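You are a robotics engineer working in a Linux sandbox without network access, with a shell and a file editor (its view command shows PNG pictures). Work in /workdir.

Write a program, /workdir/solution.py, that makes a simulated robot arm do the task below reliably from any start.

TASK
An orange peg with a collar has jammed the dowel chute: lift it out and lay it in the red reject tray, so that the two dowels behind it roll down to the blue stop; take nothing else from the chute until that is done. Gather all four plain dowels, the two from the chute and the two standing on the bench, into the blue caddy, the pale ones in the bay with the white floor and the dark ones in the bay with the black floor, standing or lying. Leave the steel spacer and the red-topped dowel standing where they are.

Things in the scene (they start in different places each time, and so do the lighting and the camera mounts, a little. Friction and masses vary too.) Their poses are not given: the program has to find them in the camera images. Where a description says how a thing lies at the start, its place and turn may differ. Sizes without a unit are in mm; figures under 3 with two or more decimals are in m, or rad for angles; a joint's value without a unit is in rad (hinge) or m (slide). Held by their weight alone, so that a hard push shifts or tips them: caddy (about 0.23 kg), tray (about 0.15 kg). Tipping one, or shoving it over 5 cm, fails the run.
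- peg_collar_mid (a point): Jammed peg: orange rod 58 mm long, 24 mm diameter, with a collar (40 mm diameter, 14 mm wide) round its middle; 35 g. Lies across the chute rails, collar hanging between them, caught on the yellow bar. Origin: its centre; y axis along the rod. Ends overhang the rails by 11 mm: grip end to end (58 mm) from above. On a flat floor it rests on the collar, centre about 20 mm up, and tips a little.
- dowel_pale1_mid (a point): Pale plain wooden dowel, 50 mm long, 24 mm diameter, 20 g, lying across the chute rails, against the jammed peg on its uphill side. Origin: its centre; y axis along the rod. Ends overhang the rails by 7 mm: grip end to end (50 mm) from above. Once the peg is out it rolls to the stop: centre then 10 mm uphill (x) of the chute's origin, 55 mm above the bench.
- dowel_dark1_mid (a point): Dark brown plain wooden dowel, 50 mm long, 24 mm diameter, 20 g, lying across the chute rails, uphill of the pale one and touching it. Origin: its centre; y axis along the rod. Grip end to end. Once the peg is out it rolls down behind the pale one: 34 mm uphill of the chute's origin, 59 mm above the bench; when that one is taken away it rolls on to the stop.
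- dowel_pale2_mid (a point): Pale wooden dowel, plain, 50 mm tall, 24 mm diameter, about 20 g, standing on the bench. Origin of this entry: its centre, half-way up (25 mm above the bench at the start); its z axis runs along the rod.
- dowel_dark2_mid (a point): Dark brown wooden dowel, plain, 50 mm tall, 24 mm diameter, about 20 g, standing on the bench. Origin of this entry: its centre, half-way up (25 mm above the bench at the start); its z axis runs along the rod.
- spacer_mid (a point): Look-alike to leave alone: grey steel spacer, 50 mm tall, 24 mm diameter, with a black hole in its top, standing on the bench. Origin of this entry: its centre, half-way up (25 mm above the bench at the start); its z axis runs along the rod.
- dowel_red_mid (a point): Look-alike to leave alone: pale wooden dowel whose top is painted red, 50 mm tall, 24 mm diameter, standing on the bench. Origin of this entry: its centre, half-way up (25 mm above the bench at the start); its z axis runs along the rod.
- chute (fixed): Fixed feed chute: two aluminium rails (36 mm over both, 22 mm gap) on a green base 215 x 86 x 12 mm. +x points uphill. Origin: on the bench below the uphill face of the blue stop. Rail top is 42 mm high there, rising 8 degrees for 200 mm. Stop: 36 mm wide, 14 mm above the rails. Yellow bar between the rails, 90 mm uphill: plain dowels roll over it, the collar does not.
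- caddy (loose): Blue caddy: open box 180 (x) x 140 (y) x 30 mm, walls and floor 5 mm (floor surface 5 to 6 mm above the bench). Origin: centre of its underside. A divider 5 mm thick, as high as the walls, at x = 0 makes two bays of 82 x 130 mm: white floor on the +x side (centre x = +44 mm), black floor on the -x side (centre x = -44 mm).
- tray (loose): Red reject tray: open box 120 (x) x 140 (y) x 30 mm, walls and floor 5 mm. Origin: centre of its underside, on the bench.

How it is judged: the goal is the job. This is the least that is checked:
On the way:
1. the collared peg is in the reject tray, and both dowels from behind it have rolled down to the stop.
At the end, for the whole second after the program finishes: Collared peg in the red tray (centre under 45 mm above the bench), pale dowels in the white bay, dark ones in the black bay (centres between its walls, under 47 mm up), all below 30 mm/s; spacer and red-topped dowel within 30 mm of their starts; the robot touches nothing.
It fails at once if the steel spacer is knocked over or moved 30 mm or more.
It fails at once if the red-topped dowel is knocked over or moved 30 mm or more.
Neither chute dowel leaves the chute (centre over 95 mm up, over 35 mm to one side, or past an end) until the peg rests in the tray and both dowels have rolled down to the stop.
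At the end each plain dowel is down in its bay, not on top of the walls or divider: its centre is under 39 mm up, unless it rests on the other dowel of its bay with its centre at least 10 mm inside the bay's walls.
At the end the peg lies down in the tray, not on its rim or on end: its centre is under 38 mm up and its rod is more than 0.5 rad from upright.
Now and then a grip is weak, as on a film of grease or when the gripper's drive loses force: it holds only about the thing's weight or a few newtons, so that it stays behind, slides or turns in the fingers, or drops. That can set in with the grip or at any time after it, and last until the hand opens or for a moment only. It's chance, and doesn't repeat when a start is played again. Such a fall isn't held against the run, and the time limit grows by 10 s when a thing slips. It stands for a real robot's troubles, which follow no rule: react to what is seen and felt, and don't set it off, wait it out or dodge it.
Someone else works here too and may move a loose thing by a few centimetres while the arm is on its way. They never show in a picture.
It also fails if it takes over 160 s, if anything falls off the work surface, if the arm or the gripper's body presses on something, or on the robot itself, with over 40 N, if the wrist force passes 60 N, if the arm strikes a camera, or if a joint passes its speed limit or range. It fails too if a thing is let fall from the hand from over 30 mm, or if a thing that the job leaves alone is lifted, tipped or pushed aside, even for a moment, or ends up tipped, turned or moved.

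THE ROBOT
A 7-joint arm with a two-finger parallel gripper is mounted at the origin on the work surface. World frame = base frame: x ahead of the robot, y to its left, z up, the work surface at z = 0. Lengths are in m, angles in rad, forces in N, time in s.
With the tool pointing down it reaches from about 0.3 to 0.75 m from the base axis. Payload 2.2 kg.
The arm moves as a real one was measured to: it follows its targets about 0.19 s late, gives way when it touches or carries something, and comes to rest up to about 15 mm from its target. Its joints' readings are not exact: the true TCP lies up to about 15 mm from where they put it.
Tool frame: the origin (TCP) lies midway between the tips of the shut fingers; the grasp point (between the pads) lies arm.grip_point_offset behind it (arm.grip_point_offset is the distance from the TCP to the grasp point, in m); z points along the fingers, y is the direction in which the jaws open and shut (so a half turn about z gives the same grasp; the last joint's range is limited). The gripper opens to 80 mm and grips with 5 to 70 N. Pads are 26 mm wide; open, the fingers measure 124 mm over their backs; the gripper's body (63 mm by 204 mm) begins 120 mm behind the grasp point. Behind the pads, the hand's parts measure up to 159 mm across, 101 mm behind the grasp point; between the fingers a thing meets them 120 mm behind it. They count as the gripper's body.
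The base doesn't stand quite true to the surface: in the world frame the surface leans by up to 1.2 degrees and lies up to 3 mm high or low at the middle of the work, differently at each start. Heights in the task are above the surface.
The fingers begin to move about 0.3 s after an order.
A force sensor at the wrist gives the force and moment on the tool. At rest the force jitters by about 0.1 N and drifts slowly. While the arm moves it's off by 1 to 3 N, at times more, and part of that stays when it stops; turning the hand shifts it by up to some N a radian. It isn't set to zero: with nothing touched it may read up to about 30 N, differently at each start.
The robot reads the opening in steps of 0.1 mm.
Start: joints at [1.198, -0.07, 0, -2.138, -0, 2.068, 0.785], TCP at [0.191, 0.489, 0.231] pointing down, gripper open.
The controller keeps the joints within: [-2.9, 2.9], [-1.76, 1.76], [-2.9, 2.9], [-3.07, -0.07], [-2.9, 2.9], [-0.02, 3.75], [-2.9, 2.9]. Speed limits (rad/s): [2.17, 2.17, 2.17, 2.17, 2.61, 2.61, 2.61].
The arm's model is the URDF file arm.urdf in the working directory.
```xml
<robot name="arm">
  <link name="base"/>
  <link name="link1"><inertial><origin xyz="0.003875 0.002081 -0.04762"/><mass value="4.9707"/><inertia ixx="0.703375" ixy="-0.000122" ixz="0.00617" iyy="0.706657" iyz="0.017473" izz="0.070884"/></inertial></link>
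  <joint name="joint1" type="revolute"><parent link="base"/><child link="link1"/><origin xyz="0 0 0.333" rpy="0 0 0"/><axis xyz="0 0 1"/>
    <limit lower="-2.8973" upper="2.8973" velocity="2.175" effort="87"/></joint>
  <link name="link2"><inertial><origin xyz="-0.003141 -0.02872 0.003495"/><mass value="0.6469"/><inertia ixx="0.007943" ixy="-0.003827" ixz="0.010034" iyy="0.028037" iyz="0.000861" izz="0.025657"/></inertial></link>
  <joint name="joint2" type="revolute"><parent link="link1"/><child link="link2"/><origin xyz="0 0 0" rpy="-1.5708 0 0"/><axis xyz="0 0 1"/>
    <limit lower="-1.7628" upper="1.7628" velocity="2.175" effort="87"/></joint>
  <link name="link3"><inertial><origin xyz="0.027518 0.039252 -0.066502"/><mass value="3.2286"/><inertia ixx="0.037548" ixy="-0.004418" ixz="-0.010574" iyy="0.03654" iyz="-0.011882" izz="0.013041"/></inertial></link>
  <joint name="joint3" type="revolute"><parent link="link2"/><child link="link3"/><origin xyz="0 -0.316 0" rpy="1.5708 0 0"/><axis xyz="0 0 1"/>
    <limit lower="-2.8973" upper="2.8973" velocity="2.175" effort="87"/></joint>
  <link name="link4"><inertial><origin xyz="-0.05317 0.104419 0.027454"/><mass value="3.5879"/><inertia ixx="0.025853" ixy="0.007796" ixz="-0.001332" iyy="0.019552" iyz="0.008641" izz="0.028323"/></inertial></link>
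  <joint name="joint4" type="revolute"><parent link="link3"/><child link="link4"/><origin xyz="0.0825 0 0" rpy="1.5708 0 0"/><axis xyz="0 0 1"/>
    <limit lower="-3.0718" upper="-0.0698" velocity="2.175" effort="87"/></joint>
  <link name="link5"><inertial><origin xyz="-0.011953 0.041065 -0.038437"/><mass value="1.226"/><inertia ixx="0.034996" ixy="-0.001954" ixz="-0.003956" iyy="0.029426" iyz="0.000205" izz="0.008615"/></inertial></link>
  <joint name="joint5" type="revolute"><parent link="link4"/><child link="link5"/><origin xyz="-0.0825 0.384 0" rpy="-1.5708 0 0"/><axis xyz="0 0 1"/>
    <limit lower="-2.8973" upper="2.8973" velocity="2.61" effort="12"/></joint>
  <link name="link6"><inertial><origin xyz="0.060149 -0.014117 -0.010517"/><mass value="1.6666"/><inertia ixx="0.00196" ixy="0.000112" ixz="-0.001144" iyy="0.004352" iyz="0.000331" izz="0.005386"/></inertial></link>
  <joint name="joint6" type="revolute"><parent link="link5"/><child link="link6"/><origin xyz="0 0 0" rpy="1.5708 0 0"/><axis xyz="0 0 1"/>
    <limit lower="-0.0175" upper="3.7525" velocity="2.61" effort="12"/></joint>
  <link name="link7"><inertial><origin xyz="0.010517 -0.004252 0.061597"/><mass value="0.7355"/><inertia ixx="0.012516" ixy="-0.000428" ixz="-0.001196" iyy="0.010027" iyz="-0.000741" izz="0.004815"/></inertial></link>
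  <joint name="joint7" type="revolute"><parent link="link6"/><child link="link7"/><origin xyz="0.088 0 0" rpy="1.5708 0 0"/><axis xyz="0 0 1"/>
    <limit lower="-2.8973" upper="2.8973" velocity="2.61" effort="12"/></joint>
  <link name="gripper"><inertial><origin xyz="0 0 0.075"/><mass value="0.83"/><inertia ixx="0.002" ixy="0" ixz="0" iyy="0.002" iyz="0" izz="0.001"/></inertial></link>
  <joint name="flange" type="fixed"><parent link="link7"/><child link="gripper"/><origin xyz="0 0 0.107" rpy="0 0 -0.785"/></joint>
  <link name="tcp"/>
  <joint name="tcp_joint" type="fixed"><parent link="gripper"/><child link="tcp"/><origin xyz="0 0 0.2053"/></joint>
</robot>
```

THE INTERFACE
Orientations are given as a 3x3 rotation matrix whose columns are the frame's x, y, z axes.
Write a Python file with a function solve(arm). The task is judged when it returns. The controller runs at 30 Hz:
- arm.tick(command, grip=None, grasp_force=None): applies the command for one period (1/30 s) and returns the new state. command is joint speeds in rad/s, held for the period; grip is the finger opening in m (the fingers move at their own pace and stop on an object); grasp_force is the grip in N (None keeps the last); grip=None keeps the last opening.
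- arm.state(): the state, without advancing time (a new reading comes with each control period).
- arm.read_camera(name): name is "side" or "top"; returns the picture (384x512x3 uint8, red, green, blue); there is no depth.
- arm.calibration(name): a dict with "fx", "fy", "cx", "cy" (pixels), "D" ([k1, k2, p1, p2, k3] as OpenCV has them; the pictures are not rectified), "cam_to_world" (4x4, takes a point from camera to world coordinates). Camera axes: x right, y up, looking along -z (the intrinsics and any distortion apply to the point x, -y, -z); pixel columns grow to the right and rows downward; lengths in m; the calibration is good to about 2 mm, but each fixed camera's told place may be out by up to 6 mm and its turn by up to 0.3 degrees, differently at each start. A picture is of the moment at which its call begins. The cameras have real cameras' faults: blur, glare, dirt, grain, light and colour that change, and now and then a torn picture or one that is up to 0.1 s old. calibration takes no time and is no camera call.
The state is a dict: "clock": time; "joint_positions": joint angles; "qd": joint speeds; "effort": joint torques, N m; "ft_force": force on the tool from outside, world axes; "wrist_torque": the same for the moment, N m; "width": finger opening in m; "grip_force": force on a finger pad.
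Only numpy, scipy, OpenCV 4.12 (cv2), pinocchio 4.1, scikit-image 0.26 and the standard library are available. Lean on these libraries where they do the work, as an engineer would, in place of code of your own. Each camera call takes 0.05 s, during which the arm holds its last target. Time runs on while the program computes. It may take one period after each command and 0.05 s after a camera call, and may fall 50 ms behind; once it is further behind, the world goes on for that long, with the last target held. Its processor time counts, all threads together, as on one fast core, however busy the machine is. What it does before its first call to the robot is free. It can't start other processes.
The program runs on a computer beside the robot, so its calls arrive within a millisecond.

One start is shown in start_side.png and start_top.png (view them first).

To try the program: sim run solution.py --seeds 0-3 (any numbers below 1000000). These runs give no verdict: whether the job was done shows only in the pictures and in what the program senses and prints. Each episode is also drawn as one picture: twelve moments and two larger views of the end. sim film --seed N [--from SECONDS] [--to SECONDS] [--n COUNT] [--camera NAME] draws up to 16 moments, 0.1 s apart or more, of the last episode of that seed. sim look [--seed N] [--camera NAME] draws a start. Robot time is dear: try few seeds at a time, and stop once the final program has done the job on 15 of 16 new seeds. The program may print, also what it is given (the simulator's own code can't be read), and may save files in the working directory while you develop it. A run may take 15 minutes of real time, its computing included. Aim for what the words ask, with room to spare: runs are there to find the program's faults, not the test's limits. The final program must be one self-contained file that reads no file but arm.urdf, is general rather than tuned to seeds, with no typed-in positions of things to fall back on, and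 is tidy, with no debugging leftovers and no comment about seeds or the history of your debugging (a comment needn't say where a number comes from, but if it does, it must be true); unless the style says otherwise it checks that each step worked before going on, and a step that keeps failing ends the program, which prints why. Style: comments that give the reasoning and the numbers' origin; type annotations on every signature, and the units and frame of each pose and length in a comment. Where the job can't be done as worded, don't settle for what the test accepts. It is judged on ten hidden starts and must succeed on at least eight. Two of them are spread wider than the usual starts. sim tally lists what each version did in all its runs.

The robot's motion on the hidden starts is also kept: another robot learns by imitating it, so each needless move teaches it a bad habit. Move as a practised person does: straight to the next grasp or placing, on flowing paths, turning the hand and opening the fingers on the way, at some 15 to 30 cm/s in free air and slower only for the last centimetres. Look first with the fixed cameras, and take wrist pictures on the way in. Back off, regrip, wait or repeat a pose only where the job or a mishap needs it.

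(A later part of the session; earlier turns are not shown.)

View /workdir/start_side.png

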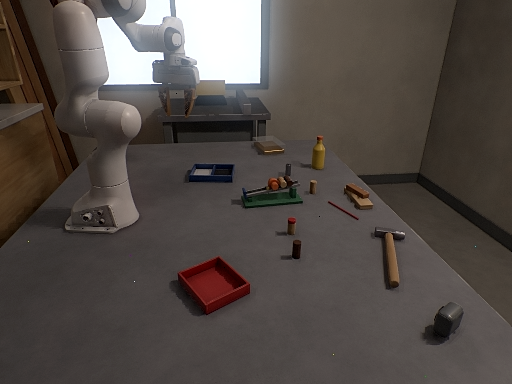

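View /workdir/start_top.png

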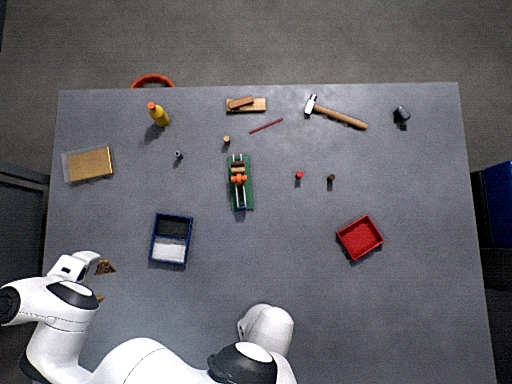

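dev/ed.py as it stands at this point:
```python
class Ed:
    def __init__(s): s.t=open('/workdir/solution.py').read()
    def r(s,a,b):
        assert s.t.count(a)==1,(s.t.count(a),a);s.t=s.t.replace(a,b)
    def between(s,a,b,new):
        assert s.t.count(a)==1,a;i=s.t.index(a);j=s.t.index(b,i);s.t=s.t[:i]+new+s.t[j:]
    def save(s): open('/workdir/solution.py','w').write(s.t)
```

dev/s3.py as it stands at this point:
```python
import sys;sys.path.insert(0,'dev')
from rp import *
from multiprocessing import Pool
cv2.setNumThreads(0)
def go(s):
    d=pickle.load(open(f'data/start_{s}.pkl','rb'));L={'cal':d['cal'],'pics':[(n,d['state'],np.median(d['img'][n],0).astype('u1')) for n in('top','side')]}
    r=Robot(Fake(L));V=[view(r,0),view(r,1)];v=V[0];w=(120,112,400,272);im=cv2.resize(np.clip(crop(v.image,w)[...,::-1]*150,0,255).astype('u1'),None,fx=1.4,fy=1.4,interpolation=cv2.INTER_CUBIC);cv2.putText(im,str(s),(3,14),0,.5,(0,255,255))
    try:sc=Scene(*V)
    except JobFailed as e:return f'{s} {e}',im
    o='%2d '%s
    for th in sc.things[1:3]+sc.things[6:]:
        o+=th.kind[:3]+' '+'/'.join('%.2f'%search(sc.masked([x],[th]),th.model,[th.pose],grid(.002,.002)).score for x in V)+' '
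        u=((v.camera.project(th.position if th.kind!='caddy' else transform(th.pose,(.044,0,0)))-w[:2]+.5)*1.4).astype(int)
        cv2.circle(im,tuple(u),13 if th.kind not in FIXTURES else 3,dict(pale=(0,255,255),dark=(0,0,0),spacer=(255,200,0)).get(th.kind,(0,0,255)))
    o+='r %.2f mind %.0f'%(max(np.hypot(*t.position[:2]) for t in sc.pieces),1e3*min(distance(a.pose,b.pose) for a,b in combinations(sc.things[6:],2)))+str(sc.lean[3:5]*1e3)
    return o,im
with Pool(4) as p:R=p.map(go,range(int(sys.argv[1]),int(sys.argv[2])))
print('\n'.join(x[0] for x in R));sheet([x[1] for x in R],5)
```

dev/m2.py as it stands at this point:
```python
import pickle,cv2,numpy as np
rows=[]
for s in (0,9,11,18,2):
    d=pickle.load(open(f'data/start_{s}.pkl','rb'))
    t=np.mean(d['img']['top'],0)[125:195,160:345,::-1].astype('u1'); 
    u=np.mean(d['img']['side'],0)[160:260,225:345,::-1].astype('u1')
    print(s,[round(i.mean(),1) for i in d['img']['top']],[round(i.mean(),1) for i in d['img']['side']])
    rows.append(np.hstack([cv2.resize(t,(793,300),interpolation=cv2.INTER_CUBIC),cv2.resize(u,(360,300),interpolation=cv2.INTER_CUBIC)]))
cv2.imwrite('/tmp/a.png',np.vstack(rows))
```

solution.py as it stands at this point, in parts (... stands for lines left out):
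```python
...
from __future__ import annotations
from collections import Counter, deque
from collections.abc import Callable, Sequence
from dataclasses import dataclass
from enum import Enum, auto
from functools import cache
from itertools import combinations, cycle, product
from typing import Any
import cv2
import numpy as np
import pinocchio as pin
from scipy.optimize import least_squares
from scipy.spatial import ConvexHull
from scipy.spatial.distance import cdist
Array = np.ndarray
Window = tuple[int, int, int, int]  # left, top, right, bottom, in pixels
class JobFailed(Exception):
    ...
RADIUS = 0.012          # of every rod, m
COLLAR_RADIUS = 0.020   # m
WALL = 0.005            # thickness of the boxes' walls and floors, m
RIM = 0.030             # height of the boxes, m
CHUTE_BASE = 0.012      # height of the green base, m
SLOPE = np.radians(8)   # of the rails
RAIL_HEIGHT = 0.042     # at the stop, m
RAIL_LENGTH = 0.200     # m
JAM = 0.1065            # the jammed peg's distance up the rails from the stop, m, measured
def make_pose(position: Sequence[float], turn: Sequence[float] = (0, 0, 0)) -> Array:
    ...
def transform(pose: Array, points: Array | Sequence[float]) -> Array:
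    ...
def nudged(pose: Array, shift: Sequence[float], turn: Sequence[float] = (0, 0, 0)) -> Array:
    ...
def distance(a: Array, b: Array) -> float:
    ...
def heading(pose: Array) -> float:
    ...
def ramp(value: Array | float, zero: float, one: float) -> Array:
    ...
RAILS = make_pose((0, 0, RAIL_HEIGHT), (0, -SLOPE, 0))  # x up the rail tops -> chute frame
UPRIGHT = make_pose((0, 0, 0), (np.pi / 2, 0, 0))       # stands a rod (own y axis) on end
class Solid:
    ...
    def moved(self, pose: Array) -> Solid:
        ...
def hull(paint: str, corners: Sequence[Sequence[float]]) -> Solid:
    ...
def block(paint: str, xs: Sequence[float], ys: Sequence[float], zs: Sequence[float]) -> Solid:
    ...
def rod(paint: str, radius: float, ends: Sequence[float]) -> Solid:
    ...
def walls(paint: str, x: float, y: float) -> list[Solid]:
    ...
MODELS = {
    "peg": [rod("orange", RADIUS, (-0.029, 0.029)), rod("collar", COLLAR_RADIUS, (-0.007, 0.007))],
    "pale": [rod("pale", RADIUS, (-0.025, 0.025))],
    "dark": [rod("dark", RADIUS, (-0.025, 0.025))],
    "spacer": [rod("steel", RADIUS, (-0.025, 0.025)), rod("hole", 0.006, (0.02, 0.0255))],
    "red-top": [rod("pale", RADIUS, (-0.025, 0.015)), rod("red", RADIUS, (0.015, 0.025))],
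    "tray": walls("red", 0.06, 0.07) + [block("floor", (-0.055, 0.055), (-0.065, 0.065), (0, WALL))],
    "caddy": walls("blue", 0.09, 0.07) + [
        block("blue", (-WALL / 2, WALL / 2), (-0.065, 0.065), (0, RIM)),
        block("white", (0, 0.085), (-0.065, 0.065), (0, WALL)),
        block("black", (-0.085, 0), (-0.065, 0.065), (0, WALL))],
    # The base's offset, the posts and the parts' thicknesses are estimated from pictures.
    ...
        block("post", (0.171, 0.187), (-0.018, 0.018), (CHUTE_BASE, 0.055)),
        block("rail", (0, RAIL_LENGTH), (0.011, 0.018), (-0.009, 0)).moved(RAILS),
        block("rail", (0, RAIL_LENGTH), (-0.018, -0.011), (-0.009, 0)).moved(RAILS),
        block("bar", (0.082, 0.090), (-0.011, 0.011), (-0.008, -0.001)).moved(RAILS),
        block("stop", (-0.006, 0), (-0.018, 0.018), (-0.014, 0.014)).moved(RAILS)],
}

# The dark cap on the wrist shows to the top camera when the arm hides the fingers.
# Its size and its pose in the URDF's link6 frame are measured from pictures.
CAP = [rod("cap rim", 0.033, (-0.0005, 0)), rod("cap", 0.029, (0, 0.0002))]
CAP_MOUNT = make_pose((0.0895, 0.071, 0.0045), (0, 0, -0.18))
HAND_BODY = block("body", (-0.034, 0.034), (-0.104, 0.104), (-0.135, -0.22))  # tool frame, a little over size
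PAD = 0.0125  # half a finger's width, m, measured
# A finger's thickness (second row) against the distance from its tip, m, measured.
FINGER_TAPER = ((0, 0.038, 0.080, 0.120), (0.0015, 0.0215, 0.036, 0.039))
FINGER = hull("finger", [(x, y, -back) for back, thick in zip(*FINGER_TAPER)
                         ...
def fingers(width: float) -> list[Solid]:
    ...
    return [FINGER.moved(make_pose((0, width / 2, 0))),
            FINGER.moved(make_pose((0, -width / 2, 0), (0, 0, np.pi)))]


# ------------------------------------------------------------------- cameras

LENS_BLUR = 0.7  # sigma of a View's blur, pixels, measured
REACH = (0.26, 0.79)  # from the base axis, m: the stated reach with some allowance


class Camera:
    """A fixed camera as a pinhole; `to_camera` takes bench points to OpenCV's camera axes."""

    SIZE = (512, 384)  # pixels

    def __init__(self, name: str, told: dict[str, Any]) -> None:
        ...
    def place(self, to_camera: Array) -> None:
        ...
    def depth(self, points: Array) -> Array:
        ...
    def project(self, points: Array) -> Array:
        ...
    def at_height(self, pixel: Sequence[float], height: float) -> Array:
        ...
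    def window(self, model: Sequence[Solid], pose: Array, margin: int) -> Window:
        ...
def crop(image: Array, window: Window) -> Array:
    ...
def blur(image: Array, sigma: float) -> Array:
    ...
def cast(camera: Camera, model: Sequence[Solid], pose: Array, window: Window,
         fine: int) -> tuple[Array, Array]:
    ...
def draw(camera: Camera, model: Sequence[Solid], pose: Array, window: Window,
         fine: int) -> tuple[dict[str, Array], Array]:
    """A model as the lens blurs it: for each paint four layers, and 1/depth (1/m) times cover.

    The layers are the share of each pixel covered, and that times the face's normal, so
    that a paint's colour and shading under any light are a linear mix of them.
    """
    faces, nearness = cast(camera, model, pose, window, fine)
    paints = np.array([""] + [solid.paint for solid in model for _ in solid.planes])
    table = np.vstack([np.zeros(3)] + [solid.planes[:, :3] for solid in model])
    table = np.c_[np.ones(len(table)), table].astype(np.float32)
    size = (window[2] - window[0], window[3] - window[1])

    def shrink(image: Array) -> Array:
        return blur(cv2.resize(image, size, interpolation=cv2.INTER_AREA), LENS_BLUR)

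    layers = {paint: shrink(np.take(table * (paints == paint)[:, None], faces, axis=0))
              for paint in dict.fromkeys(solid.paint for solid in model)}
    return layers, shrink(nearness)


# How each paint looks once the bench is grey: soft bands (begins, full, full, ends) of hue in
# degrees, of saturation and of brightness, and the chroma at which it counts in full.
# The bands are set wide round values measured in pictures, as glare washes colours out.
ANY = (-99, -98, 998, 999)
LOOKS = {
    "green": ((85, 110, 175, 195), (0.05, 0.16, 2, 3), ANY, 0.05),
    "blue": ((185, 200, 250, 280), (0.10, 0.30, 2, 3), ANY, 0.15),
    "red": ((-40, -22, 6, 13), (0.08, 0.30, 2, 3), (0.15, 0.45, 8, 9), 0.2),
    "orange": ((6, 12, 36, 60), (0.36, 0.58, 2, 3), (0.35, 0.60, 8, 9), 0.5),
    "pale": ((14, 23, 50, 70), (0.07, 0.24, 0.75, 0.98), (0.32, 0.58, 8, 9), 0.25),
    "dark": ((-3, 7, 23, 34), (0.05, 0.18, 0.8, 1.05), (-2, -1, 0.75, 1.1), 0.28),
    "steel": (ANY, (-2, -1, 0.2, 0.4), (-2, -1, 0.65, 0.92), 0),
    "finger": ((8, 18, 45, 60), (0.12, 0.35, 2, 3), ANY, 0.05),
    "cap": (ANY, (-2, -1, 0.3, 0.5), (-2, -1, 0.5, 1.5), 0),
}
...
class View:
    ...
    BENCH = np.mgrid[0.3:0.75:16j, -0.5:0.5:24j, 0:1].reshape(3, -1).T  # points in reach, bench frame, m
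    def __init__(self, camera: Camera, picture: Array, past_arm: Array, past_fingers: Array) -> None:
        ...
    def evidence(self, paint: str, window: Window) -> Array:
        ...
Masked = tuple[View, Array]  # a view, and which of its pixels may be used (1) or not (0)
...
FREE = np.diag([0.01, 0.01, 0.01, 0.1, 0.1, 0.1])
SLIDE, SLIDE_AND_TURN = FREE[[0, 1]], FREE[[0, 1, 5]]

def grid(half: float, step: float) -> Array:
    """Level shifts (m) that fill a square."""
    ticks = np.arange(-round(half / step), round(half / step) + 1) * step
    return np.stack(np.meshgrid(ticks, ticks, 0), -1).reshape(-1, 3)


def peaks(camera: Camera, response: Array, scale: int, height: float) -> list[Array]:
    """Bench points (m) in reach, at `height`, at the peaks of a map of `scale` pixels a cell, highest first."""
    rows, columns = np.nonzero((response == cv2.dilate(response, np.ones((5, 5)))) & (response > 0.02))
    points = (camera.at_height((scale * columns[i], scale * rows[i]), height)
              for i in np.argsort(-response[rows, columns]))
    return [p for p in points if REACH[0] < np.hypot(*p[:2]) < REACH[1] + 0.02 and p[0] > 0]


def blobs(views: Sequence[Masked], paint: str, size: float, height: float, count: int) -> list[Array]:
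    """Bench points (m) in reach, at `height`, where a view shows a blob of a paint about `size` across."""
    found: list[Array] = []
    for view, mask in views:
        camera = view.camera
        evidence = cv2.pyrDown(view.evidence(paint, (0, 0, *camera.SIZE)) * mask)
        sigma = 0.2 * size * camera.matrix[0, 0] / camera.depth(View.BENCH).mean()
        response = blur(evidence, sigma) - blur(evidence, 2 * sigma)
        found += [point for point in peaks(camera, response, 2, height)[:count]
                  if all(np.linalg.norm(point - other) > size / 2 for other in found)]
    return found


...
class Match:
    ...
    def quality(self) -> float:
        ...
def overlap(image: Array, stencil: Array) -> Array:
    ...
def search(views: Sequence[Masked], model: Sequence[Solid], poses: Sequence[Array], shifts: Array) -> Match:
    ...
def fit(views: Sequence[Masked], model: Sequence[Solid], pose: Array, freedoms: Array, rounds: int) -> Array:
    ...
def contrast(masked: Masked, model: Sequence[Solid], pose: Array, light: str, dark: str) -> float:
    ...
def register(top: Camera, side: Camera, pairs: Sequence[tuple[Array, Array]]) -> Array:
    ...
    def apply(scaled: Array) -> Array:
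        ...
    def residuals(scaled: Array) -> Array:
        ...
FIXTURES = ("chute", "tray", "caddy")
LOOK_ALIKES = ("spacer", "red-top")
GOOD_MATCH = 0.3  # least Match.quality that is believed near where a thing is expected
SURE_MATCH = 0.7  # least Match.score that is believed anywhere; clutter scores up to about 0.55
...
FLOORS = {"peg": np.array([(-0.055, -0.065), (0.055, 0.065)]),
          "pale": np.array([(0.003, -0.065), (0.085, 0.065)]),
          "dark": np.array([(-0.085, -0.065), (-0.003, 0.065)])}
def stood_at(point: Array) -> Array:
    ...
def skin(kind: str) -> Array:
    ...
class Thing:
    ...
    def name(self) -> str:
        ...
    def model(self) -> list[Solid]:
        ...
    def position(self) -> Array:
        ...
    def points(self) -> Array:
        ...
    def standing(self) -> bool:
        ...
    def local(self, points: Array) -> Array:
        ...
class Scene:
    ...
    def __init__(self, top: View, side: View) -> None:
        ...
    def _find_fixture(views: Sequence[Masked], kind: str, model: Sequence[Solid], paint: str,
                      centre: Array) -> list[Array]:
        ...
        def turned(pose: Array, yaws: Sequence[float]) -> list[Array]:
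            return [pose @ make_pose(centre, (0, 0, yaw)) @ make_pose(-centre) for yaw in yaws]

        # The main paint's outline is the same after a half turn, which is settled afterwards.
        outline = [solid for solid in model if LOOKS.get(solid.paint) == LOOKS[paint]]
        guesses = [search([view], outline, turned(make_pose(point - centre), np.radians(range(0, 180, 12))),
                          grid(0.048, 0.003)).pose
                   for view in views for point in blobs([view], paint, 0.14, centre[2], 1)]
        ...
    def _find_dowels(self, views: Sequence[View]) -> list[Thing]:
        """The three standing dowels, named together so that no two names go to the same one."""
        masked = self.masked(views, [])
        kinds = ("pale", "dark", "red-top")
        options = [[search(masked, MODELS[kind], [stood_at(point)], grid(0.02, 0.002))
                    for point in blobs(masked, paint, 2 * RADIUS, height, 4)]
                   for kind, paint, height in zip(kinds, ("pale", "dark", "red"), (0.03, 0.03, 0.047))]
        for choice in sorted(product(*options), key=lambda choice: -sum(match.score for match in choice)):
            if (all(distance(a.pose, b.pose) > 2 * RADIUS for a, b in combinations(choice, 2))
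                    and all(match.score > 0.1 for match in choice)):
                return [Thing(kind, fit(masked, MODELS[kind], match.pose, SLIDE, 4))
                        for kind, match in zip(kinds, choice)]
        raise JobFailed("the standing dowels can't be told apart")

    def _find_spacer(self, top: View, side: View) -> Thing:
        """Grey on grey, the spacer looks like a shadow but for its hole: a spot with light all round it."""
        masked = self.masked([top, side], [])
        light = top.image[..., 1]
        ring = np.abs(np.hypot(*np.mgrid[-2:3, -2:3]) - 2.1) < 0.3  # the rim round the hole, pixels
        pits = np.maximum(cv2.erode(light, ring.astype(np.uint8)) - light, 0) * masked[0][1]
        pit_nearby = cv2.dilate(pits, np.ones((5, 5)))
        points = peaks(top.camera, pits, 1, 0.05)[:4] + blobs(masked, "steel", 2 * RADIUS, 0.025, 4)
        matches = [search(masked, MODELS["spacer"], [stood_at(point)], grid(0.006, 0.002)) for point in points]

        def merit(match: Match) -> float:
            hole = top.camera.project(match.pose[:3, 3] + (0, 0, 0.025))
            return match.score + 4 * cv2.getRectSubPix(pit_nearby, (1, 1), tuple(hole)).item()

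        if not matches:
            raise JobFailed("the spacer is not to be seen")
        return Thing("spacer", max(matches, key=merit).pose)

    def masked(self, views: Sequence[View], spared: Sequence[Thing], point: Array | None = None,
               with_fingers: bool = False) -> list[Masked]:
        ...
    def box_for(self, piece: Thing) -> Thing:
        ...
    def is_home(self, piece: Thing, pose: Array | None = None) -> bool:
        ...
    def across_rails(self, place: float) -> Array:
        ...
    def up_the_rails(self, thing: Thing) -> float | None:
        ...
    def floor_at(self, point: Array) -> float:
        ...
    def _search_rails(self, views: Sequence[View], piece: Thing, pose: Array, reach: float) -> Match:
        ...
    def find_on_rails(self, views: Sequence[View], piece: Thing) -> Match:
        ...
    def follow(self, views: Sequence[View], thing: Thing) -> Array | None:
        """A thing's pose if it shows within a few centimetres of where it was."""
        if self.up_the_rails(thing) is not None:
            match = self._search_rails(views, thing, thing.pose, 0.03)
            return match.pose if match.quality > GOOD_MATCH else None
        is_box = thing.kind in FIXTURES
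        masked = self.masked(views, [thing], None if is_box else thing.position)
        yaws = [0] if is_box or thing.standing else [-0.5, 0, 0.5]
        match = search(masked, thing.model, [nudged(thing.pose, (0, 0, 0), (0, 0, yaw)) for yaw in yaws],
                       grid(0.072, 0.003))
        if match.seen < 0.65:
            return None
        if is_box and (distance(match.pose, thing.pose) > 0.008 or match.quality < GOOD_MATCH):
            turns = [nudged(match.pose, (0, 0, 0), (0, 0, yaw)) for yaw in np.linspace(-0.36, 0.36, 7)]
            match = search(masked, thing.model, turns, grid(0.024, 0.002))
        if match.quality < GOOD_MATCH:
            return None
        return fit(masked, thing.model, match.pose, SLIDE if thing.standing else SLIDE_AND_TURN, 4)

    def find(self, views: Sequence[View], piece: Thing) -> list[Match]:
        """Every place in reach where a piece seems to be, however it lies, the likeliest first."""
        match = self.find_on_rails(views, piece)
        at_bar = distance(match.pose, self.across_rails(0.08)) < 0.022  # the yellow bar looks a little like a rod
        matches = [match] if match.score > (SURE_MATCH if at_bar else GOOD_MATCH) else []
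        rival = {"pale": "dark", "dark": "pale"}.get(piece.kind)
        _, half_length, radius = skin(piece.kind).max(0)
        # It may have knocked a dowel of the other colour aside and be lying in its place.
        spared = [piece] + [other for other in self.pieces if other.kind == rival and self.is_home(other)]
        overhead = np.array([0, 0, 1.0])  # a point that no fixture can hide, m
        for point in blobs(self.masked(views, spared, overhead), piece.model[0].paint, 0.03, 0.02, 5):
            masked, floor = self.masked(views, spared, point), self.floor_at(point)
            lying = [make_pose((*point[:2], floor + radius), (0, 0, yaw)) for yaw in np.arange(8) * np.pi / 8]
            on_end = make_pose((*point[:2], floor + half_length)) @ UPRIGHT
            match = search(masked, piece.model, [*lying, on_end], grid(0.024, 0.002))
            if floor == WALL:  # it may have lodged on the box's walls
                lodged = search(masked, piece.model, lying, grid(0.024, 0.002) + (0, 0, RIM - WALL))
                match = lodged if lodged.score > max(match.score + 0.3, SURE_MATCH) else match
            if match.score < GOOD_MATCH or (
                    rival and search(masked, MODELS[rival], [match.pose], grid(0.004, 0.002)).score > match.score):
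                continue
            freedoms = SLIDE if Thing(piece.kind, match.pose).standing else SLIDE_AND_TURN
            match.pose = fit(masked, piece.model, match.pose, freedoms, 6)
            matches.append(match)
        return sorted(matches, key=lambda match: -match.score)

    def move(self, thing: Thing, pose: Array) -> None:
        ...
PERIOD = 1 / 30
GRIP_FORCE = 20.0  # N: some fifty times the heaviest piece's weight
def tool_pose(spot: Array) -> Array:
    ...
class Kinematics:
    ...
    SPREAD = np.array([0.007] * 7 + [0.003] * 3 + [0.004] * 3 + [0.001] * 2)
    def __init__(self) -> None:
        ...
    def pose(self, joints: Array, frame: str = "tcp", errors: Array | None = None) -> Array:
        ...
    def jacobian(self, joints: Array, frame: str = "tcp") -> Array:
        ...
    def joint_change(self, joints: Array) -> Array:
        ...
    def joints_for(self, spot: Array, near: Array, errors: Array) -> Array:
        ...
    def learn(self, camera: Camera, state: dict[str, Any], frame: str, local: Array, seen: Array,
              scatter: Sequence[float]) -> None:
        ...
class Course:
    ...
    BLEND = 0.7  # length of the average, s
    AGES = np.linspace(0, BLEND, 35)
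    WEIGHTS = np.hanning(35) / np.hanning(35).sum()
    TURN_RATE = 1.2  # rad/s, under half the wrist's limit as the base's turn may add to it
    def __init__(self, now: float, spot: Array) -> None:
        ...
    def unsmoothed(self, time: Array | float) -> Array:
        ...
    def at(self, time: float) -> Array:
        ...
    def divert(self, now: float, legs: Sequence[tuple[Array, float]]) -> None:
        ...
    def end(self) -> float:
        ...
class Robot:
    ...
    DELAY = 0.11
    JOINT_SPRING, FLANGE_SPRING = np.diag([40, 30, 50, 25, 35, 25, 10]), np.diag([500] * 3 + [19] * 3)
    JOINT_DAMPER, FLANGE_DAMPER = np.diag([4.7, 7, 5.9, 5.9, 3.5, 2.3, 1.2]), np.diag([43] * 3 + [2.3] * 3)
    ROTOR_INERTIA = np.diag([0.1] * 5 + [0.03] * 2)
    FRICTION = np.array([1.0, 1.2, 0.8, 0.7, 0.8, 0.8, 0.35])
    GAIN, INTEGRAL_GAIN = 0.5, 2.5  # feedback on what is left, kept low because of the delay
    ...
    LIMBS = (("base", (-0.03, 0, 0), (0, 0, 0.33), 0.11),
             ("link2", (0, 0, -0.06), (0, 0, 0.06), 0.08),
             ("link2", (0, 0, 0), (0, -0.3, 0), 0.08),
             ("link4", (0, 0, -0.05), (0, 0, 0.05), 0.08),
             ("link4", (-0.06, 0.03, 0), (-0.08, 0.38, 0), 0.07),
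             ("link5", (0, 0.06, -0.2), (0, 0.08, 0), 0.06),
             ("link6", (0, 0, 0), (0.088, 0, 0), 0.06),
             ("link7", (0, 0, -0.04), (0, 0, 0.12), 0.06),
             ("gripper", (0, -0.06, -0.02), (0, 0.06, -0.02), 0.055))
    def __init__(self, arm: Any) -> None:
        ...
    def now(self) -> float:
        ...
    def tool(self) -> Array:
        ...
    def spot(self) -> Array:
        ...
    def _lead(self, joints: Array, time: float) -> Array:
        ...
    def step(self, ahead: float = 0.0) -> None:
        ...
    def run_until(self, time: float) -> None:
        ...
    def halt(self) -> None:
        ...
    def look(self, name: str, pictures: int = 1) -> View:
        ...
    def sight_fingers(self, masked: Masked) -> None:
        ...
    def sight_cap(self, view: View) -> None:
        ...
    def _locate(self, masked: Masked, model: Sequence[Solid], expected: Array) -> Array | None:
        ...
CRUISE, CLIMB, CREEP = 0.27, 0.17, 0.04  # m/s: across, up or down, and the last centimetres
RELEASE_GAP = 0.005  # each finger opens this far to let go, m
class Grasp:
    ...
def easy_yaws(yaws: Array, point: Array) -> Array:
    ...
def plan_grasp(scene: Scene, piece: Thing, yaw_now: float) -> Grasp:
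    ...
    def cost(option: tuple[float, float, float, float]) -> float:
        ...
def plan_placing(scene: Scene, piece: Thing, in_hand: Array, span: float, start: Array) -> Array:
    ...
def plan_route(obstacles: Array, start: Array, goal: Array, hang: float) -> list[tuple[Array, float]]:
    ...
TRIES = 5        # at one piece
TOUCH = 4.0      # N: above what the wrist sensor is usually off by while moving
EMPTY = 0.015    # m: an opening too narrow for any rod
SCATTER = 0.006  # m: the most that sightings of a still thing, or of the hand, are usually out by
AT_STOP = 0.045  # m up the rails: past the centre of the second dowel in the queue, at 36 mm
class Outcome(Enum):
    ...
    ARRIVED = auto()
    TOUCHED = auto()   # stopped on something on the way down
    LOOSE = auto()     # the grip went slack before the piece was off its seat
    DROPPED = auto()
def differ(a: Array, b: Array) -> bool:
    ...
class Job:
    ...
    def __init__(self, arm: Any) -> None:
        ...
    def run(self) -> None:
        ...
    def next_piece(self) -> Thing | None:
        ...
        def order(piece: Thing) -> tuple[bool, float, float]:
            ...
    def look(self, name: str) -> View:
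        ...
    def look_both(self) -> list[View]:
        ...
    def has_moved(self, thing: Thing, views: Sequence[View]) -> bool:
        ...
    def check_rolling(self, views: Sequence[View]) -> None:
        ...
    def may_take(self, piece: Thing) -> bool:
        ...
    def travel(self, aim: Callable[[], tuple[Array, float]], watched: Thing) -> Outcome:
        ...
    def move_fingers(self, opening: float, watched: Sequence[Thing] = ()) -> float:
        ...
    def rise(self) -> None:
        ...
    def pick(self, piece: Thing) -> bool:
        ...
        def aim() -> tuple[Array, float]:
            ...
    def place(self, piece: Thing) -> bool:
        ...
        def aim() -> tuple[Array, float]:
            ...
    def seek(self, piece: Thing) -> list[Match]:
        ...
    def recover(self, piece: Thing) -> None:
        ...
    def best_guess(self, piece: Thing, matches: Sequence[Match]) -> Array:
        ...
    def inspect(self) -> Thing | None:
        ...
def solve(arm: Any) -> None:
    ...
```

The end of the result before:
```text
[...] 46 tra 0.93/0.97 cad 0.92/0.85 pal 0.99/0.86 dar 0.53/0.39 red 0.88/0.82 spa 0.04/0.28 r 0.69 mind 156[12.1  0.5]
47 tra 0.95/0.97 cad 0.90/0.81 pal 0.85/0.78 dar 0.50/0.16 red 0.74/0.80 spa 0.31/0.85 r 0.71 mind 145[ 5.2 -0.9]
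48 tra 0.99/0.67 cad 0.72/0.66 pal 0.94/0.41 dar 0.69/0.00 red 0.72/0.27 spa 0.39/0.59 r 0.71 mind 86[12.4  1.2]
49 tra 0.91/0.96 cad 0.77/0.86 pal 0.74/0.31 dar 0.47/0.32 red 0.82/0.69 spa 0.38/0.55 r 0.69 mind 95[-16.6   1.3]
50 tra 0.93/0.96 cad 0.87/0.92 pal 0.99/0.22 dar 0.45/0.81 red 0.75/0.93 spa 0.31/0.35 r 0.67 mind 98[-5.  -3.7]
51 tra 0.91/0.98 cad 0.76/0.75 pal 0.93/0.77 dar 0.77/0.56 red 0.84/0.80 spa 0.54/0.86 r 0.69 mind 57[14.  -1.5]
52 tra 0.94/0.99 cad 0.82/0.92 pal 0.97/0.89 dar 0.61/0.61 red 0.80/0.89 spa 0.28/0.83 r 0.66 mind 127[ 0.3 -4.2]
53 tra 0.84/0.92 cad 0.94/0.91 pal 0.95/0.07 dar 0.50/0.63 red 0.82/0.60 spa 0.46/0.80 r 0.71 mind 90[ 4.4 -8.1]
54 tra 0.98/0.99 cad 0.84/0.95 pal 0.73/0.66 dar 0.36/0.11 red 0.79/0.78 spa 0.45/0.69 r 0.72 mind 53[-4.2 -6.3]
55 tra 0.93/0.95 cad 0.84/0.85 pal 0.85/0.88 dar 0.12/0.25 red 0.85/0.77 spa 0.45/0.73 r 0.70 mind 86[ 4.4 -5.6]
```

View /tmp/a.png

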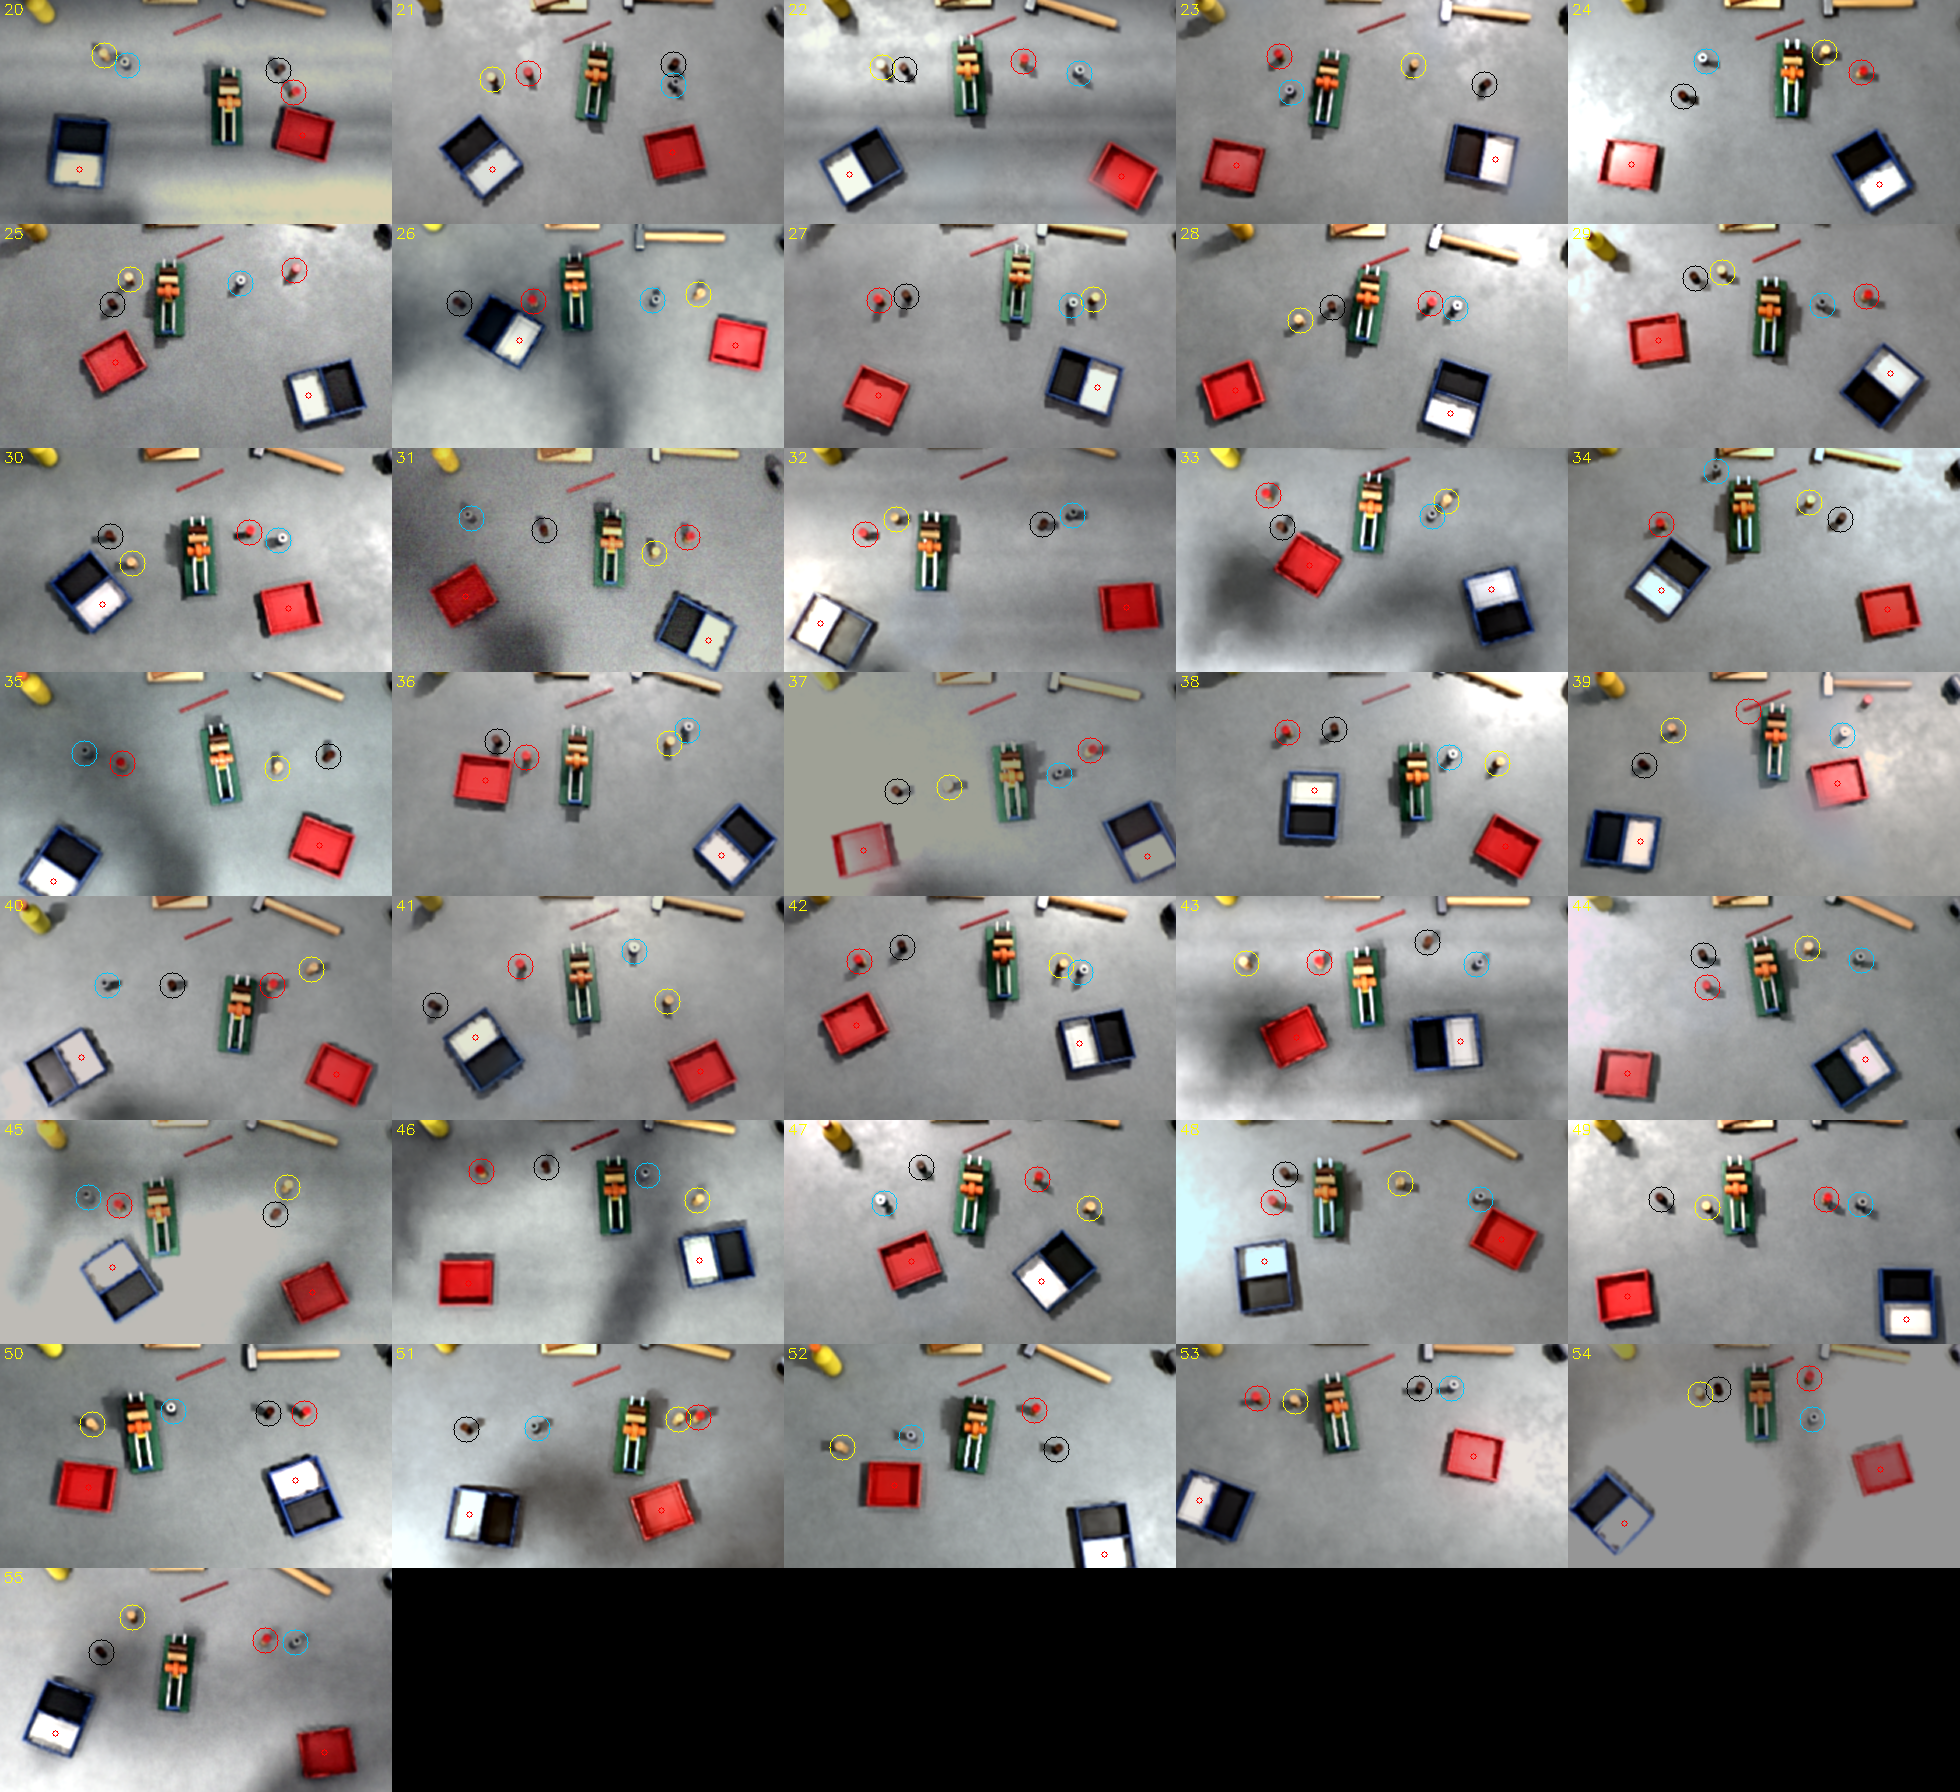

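```bash
cd /workdir; python3 - <<'E'
import sys;sys.path.insert(0,'dev')
from ed import Ed
e=Ed()
e.r('    "steel": (ANY','    "dim": ((-25, 0, 26, 44), (0.07, 0.20, 2, 3), (-2, -1, 0.55, 0.9), 0.04),\n    "steel": (ANY')
e.r('''# The dark cap on the wrist''','''# On the bare bench a dark dowel is better told by its dimness than by its colour.
ON_BENCH = MODELS | {"dark": [rod("dim", RADIUS, (-0.025, 0.025))]}

# The dark cap on the wrist''')
e.r("scale: int, height: float) -> list[Array]:","scale: int, height: float, far: float) -> list[Array]:")
e.r('"""Bench points (m) in reach, at `height`, at the peaks of a map of `scale` pixels a cell, highest first."""','''"""Bench points (m) at `height` for the peaks of a map of `scale` pixels a cell, highest first.

    Only points ahead of the robot and up to `far` (m) from its base axis are given.
    """''')
e.r("< REACH[1] + 0.02 and","< far and")
e.r("height: float, count: int) -> list[Array]:","height: float, count: int, far: float) -> list[Array]:")
e.r('"""Bench points (m) in reach, at `height`, where a view shows a blob of a paint about `size` across."""','"""Bench points (m), as `peaks` gives them, where a view shows a blob of a paint about `size` (m) across."""')
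e.r("0.14, centre[2], 1)","0.14, centre[2], 1, REACH[1])")
e.r("0.03, 0.02, 5)","0.03, 0.02, 5, REACH[1])")
e.r('''        options = [[search(masked, MODELS[kind], [stood_at(point)], grid(0.02, 0.002))
                    for point in blobs(masked, paint, 2 * RADIUS, height, 4)]
                   for kind, paint, height in zip(kinds, ("pale", "dark", "red"), (0.03, 0.03, 0.047))]
''','''        # For each: its telling paint, that paint's height (m) and how far off it may stand (m).
        marks = (("pale", 0.03, REACH[1] + 0.02), ("dim", 0.03, REACH[1] + 0.02), ("red", 0.047, FAR))
        options = [[search(masked, ON_BENCH[kind], [stood_at(point)], grid(0.02, 0.002))
                    for point in blobs(masked, paint, 2 * RADIUS, height, 4, far)]
                   for kind, (paint, height, far) in zip(kinds, marks)]
''')
e.r('pits, 1, 0.05)[:4] + blobs(masked, "steel", 2 * RADIUS, 0.025, 4)','pits, 1, 0.05, FAR)[:4] + blobs(masked, "steel", 2 * RADIUS, 0.025, 4, FAR)')
e.r("with some allowance\n","with some allowance\nFAR = 0.95  # from the base axis, m: the look-alikes need not stand within reach\n")
e.r('''        match = search(masked, thing.model, [nudged(thing.pose, (0, 0, 0), (0, 0, yaw)) for yaw in yaws],
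                       grid(0.072, 0.003))''','''        model = ON_BENCH[thing.kind] if thing.standing and not self.floor_at(thing.position) else thing.model
        match = search(masked, model, [nudged(thing.pose, (0, 0, 0), (0, 0, yaw)) for yaw in yaws], grid(0.072, 0.003))''')
e.save()
s=open('dev/s3.py').read()
s=s.replace("sc.masked([x],[th]),th.model","sc.masked([x],[th]),ON_BENCH[th.kind]").replace("    o+='r %.2f","""    mk=sc.masked(V,[])
    for k,p,h,f in(('pale','pale',.03,.81),('dark','dim',.03,.81),('red-top','red',.047,.95)):
        o+='F%.2f '%max([search(mk,ON_BENCH[k],[stood_at(q)],grid(.02,.002)).score for q in blobs(mk,p,.024,h,4,f)],default=0)
    o+='r %.2f""")
open('dev/s3.py','w').write(s)
E
OPENBLAS_NUM_THREADS=1 python3 dev/s3.py 0 56 | cut -c1-3,32-120; python3 -c "
import cv2;a=cv2.imread('/tmp/a.png');cv2.imwrite('/tmp/a.png',cv2.resize(a,None,fx=.74,fy=.74,interpolation=cv2.INTER_AREA))"
```

View /tmp/a.png

```text
multiprocessing.pool.RemoteTraceback: 
"""
Traceback (most recent call last):
  File "/workdir/dev/s3.py", line 8, in go
    try:sc=Scene(*V)
           ~~~~~^^^^
  File "/workdir/solution.py", line 576, in __init__
    each = self._find_fixture(views, kind, model, paint, centre)
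  File "/workdir/solution.py", line 604, in _find_fixture
    for view in views for point in blobs([view], paint, 0.14, centre[2], 1, REACH[1])]
                                   ~~~~~^^^^^^^^^^^^^^^^^^^^^^^^^^^^^^^^^^^^^^^^^^^^^
  File "/workdir/solution.py", line 358, in blobs
    found += [point for point in peaks(camera, response, 2, height)[:count]
                                 ~~~~~^^^^^^^^^^^^^^^^^^^^^^^^^^^^^
TypeError: peaks() missing 1 required positional argument: 'far'
"""

The above exception was the direct cause of the following exception:

Traceback (most recent call last):
  File "/workdir/dev/s3.py", line 20, in <module>
    with Pool(4) as p:R=p.map(go,range(int(sys.argv[1]),int(sys.argv[2])))
                        ~~~~~^^^^^^^^^^^^^^^^^^^^^^^^^^^^^^^^^^^^^^^^^^^^^
TypeError: peaks() missing 1 required positional argument: 'far'
```

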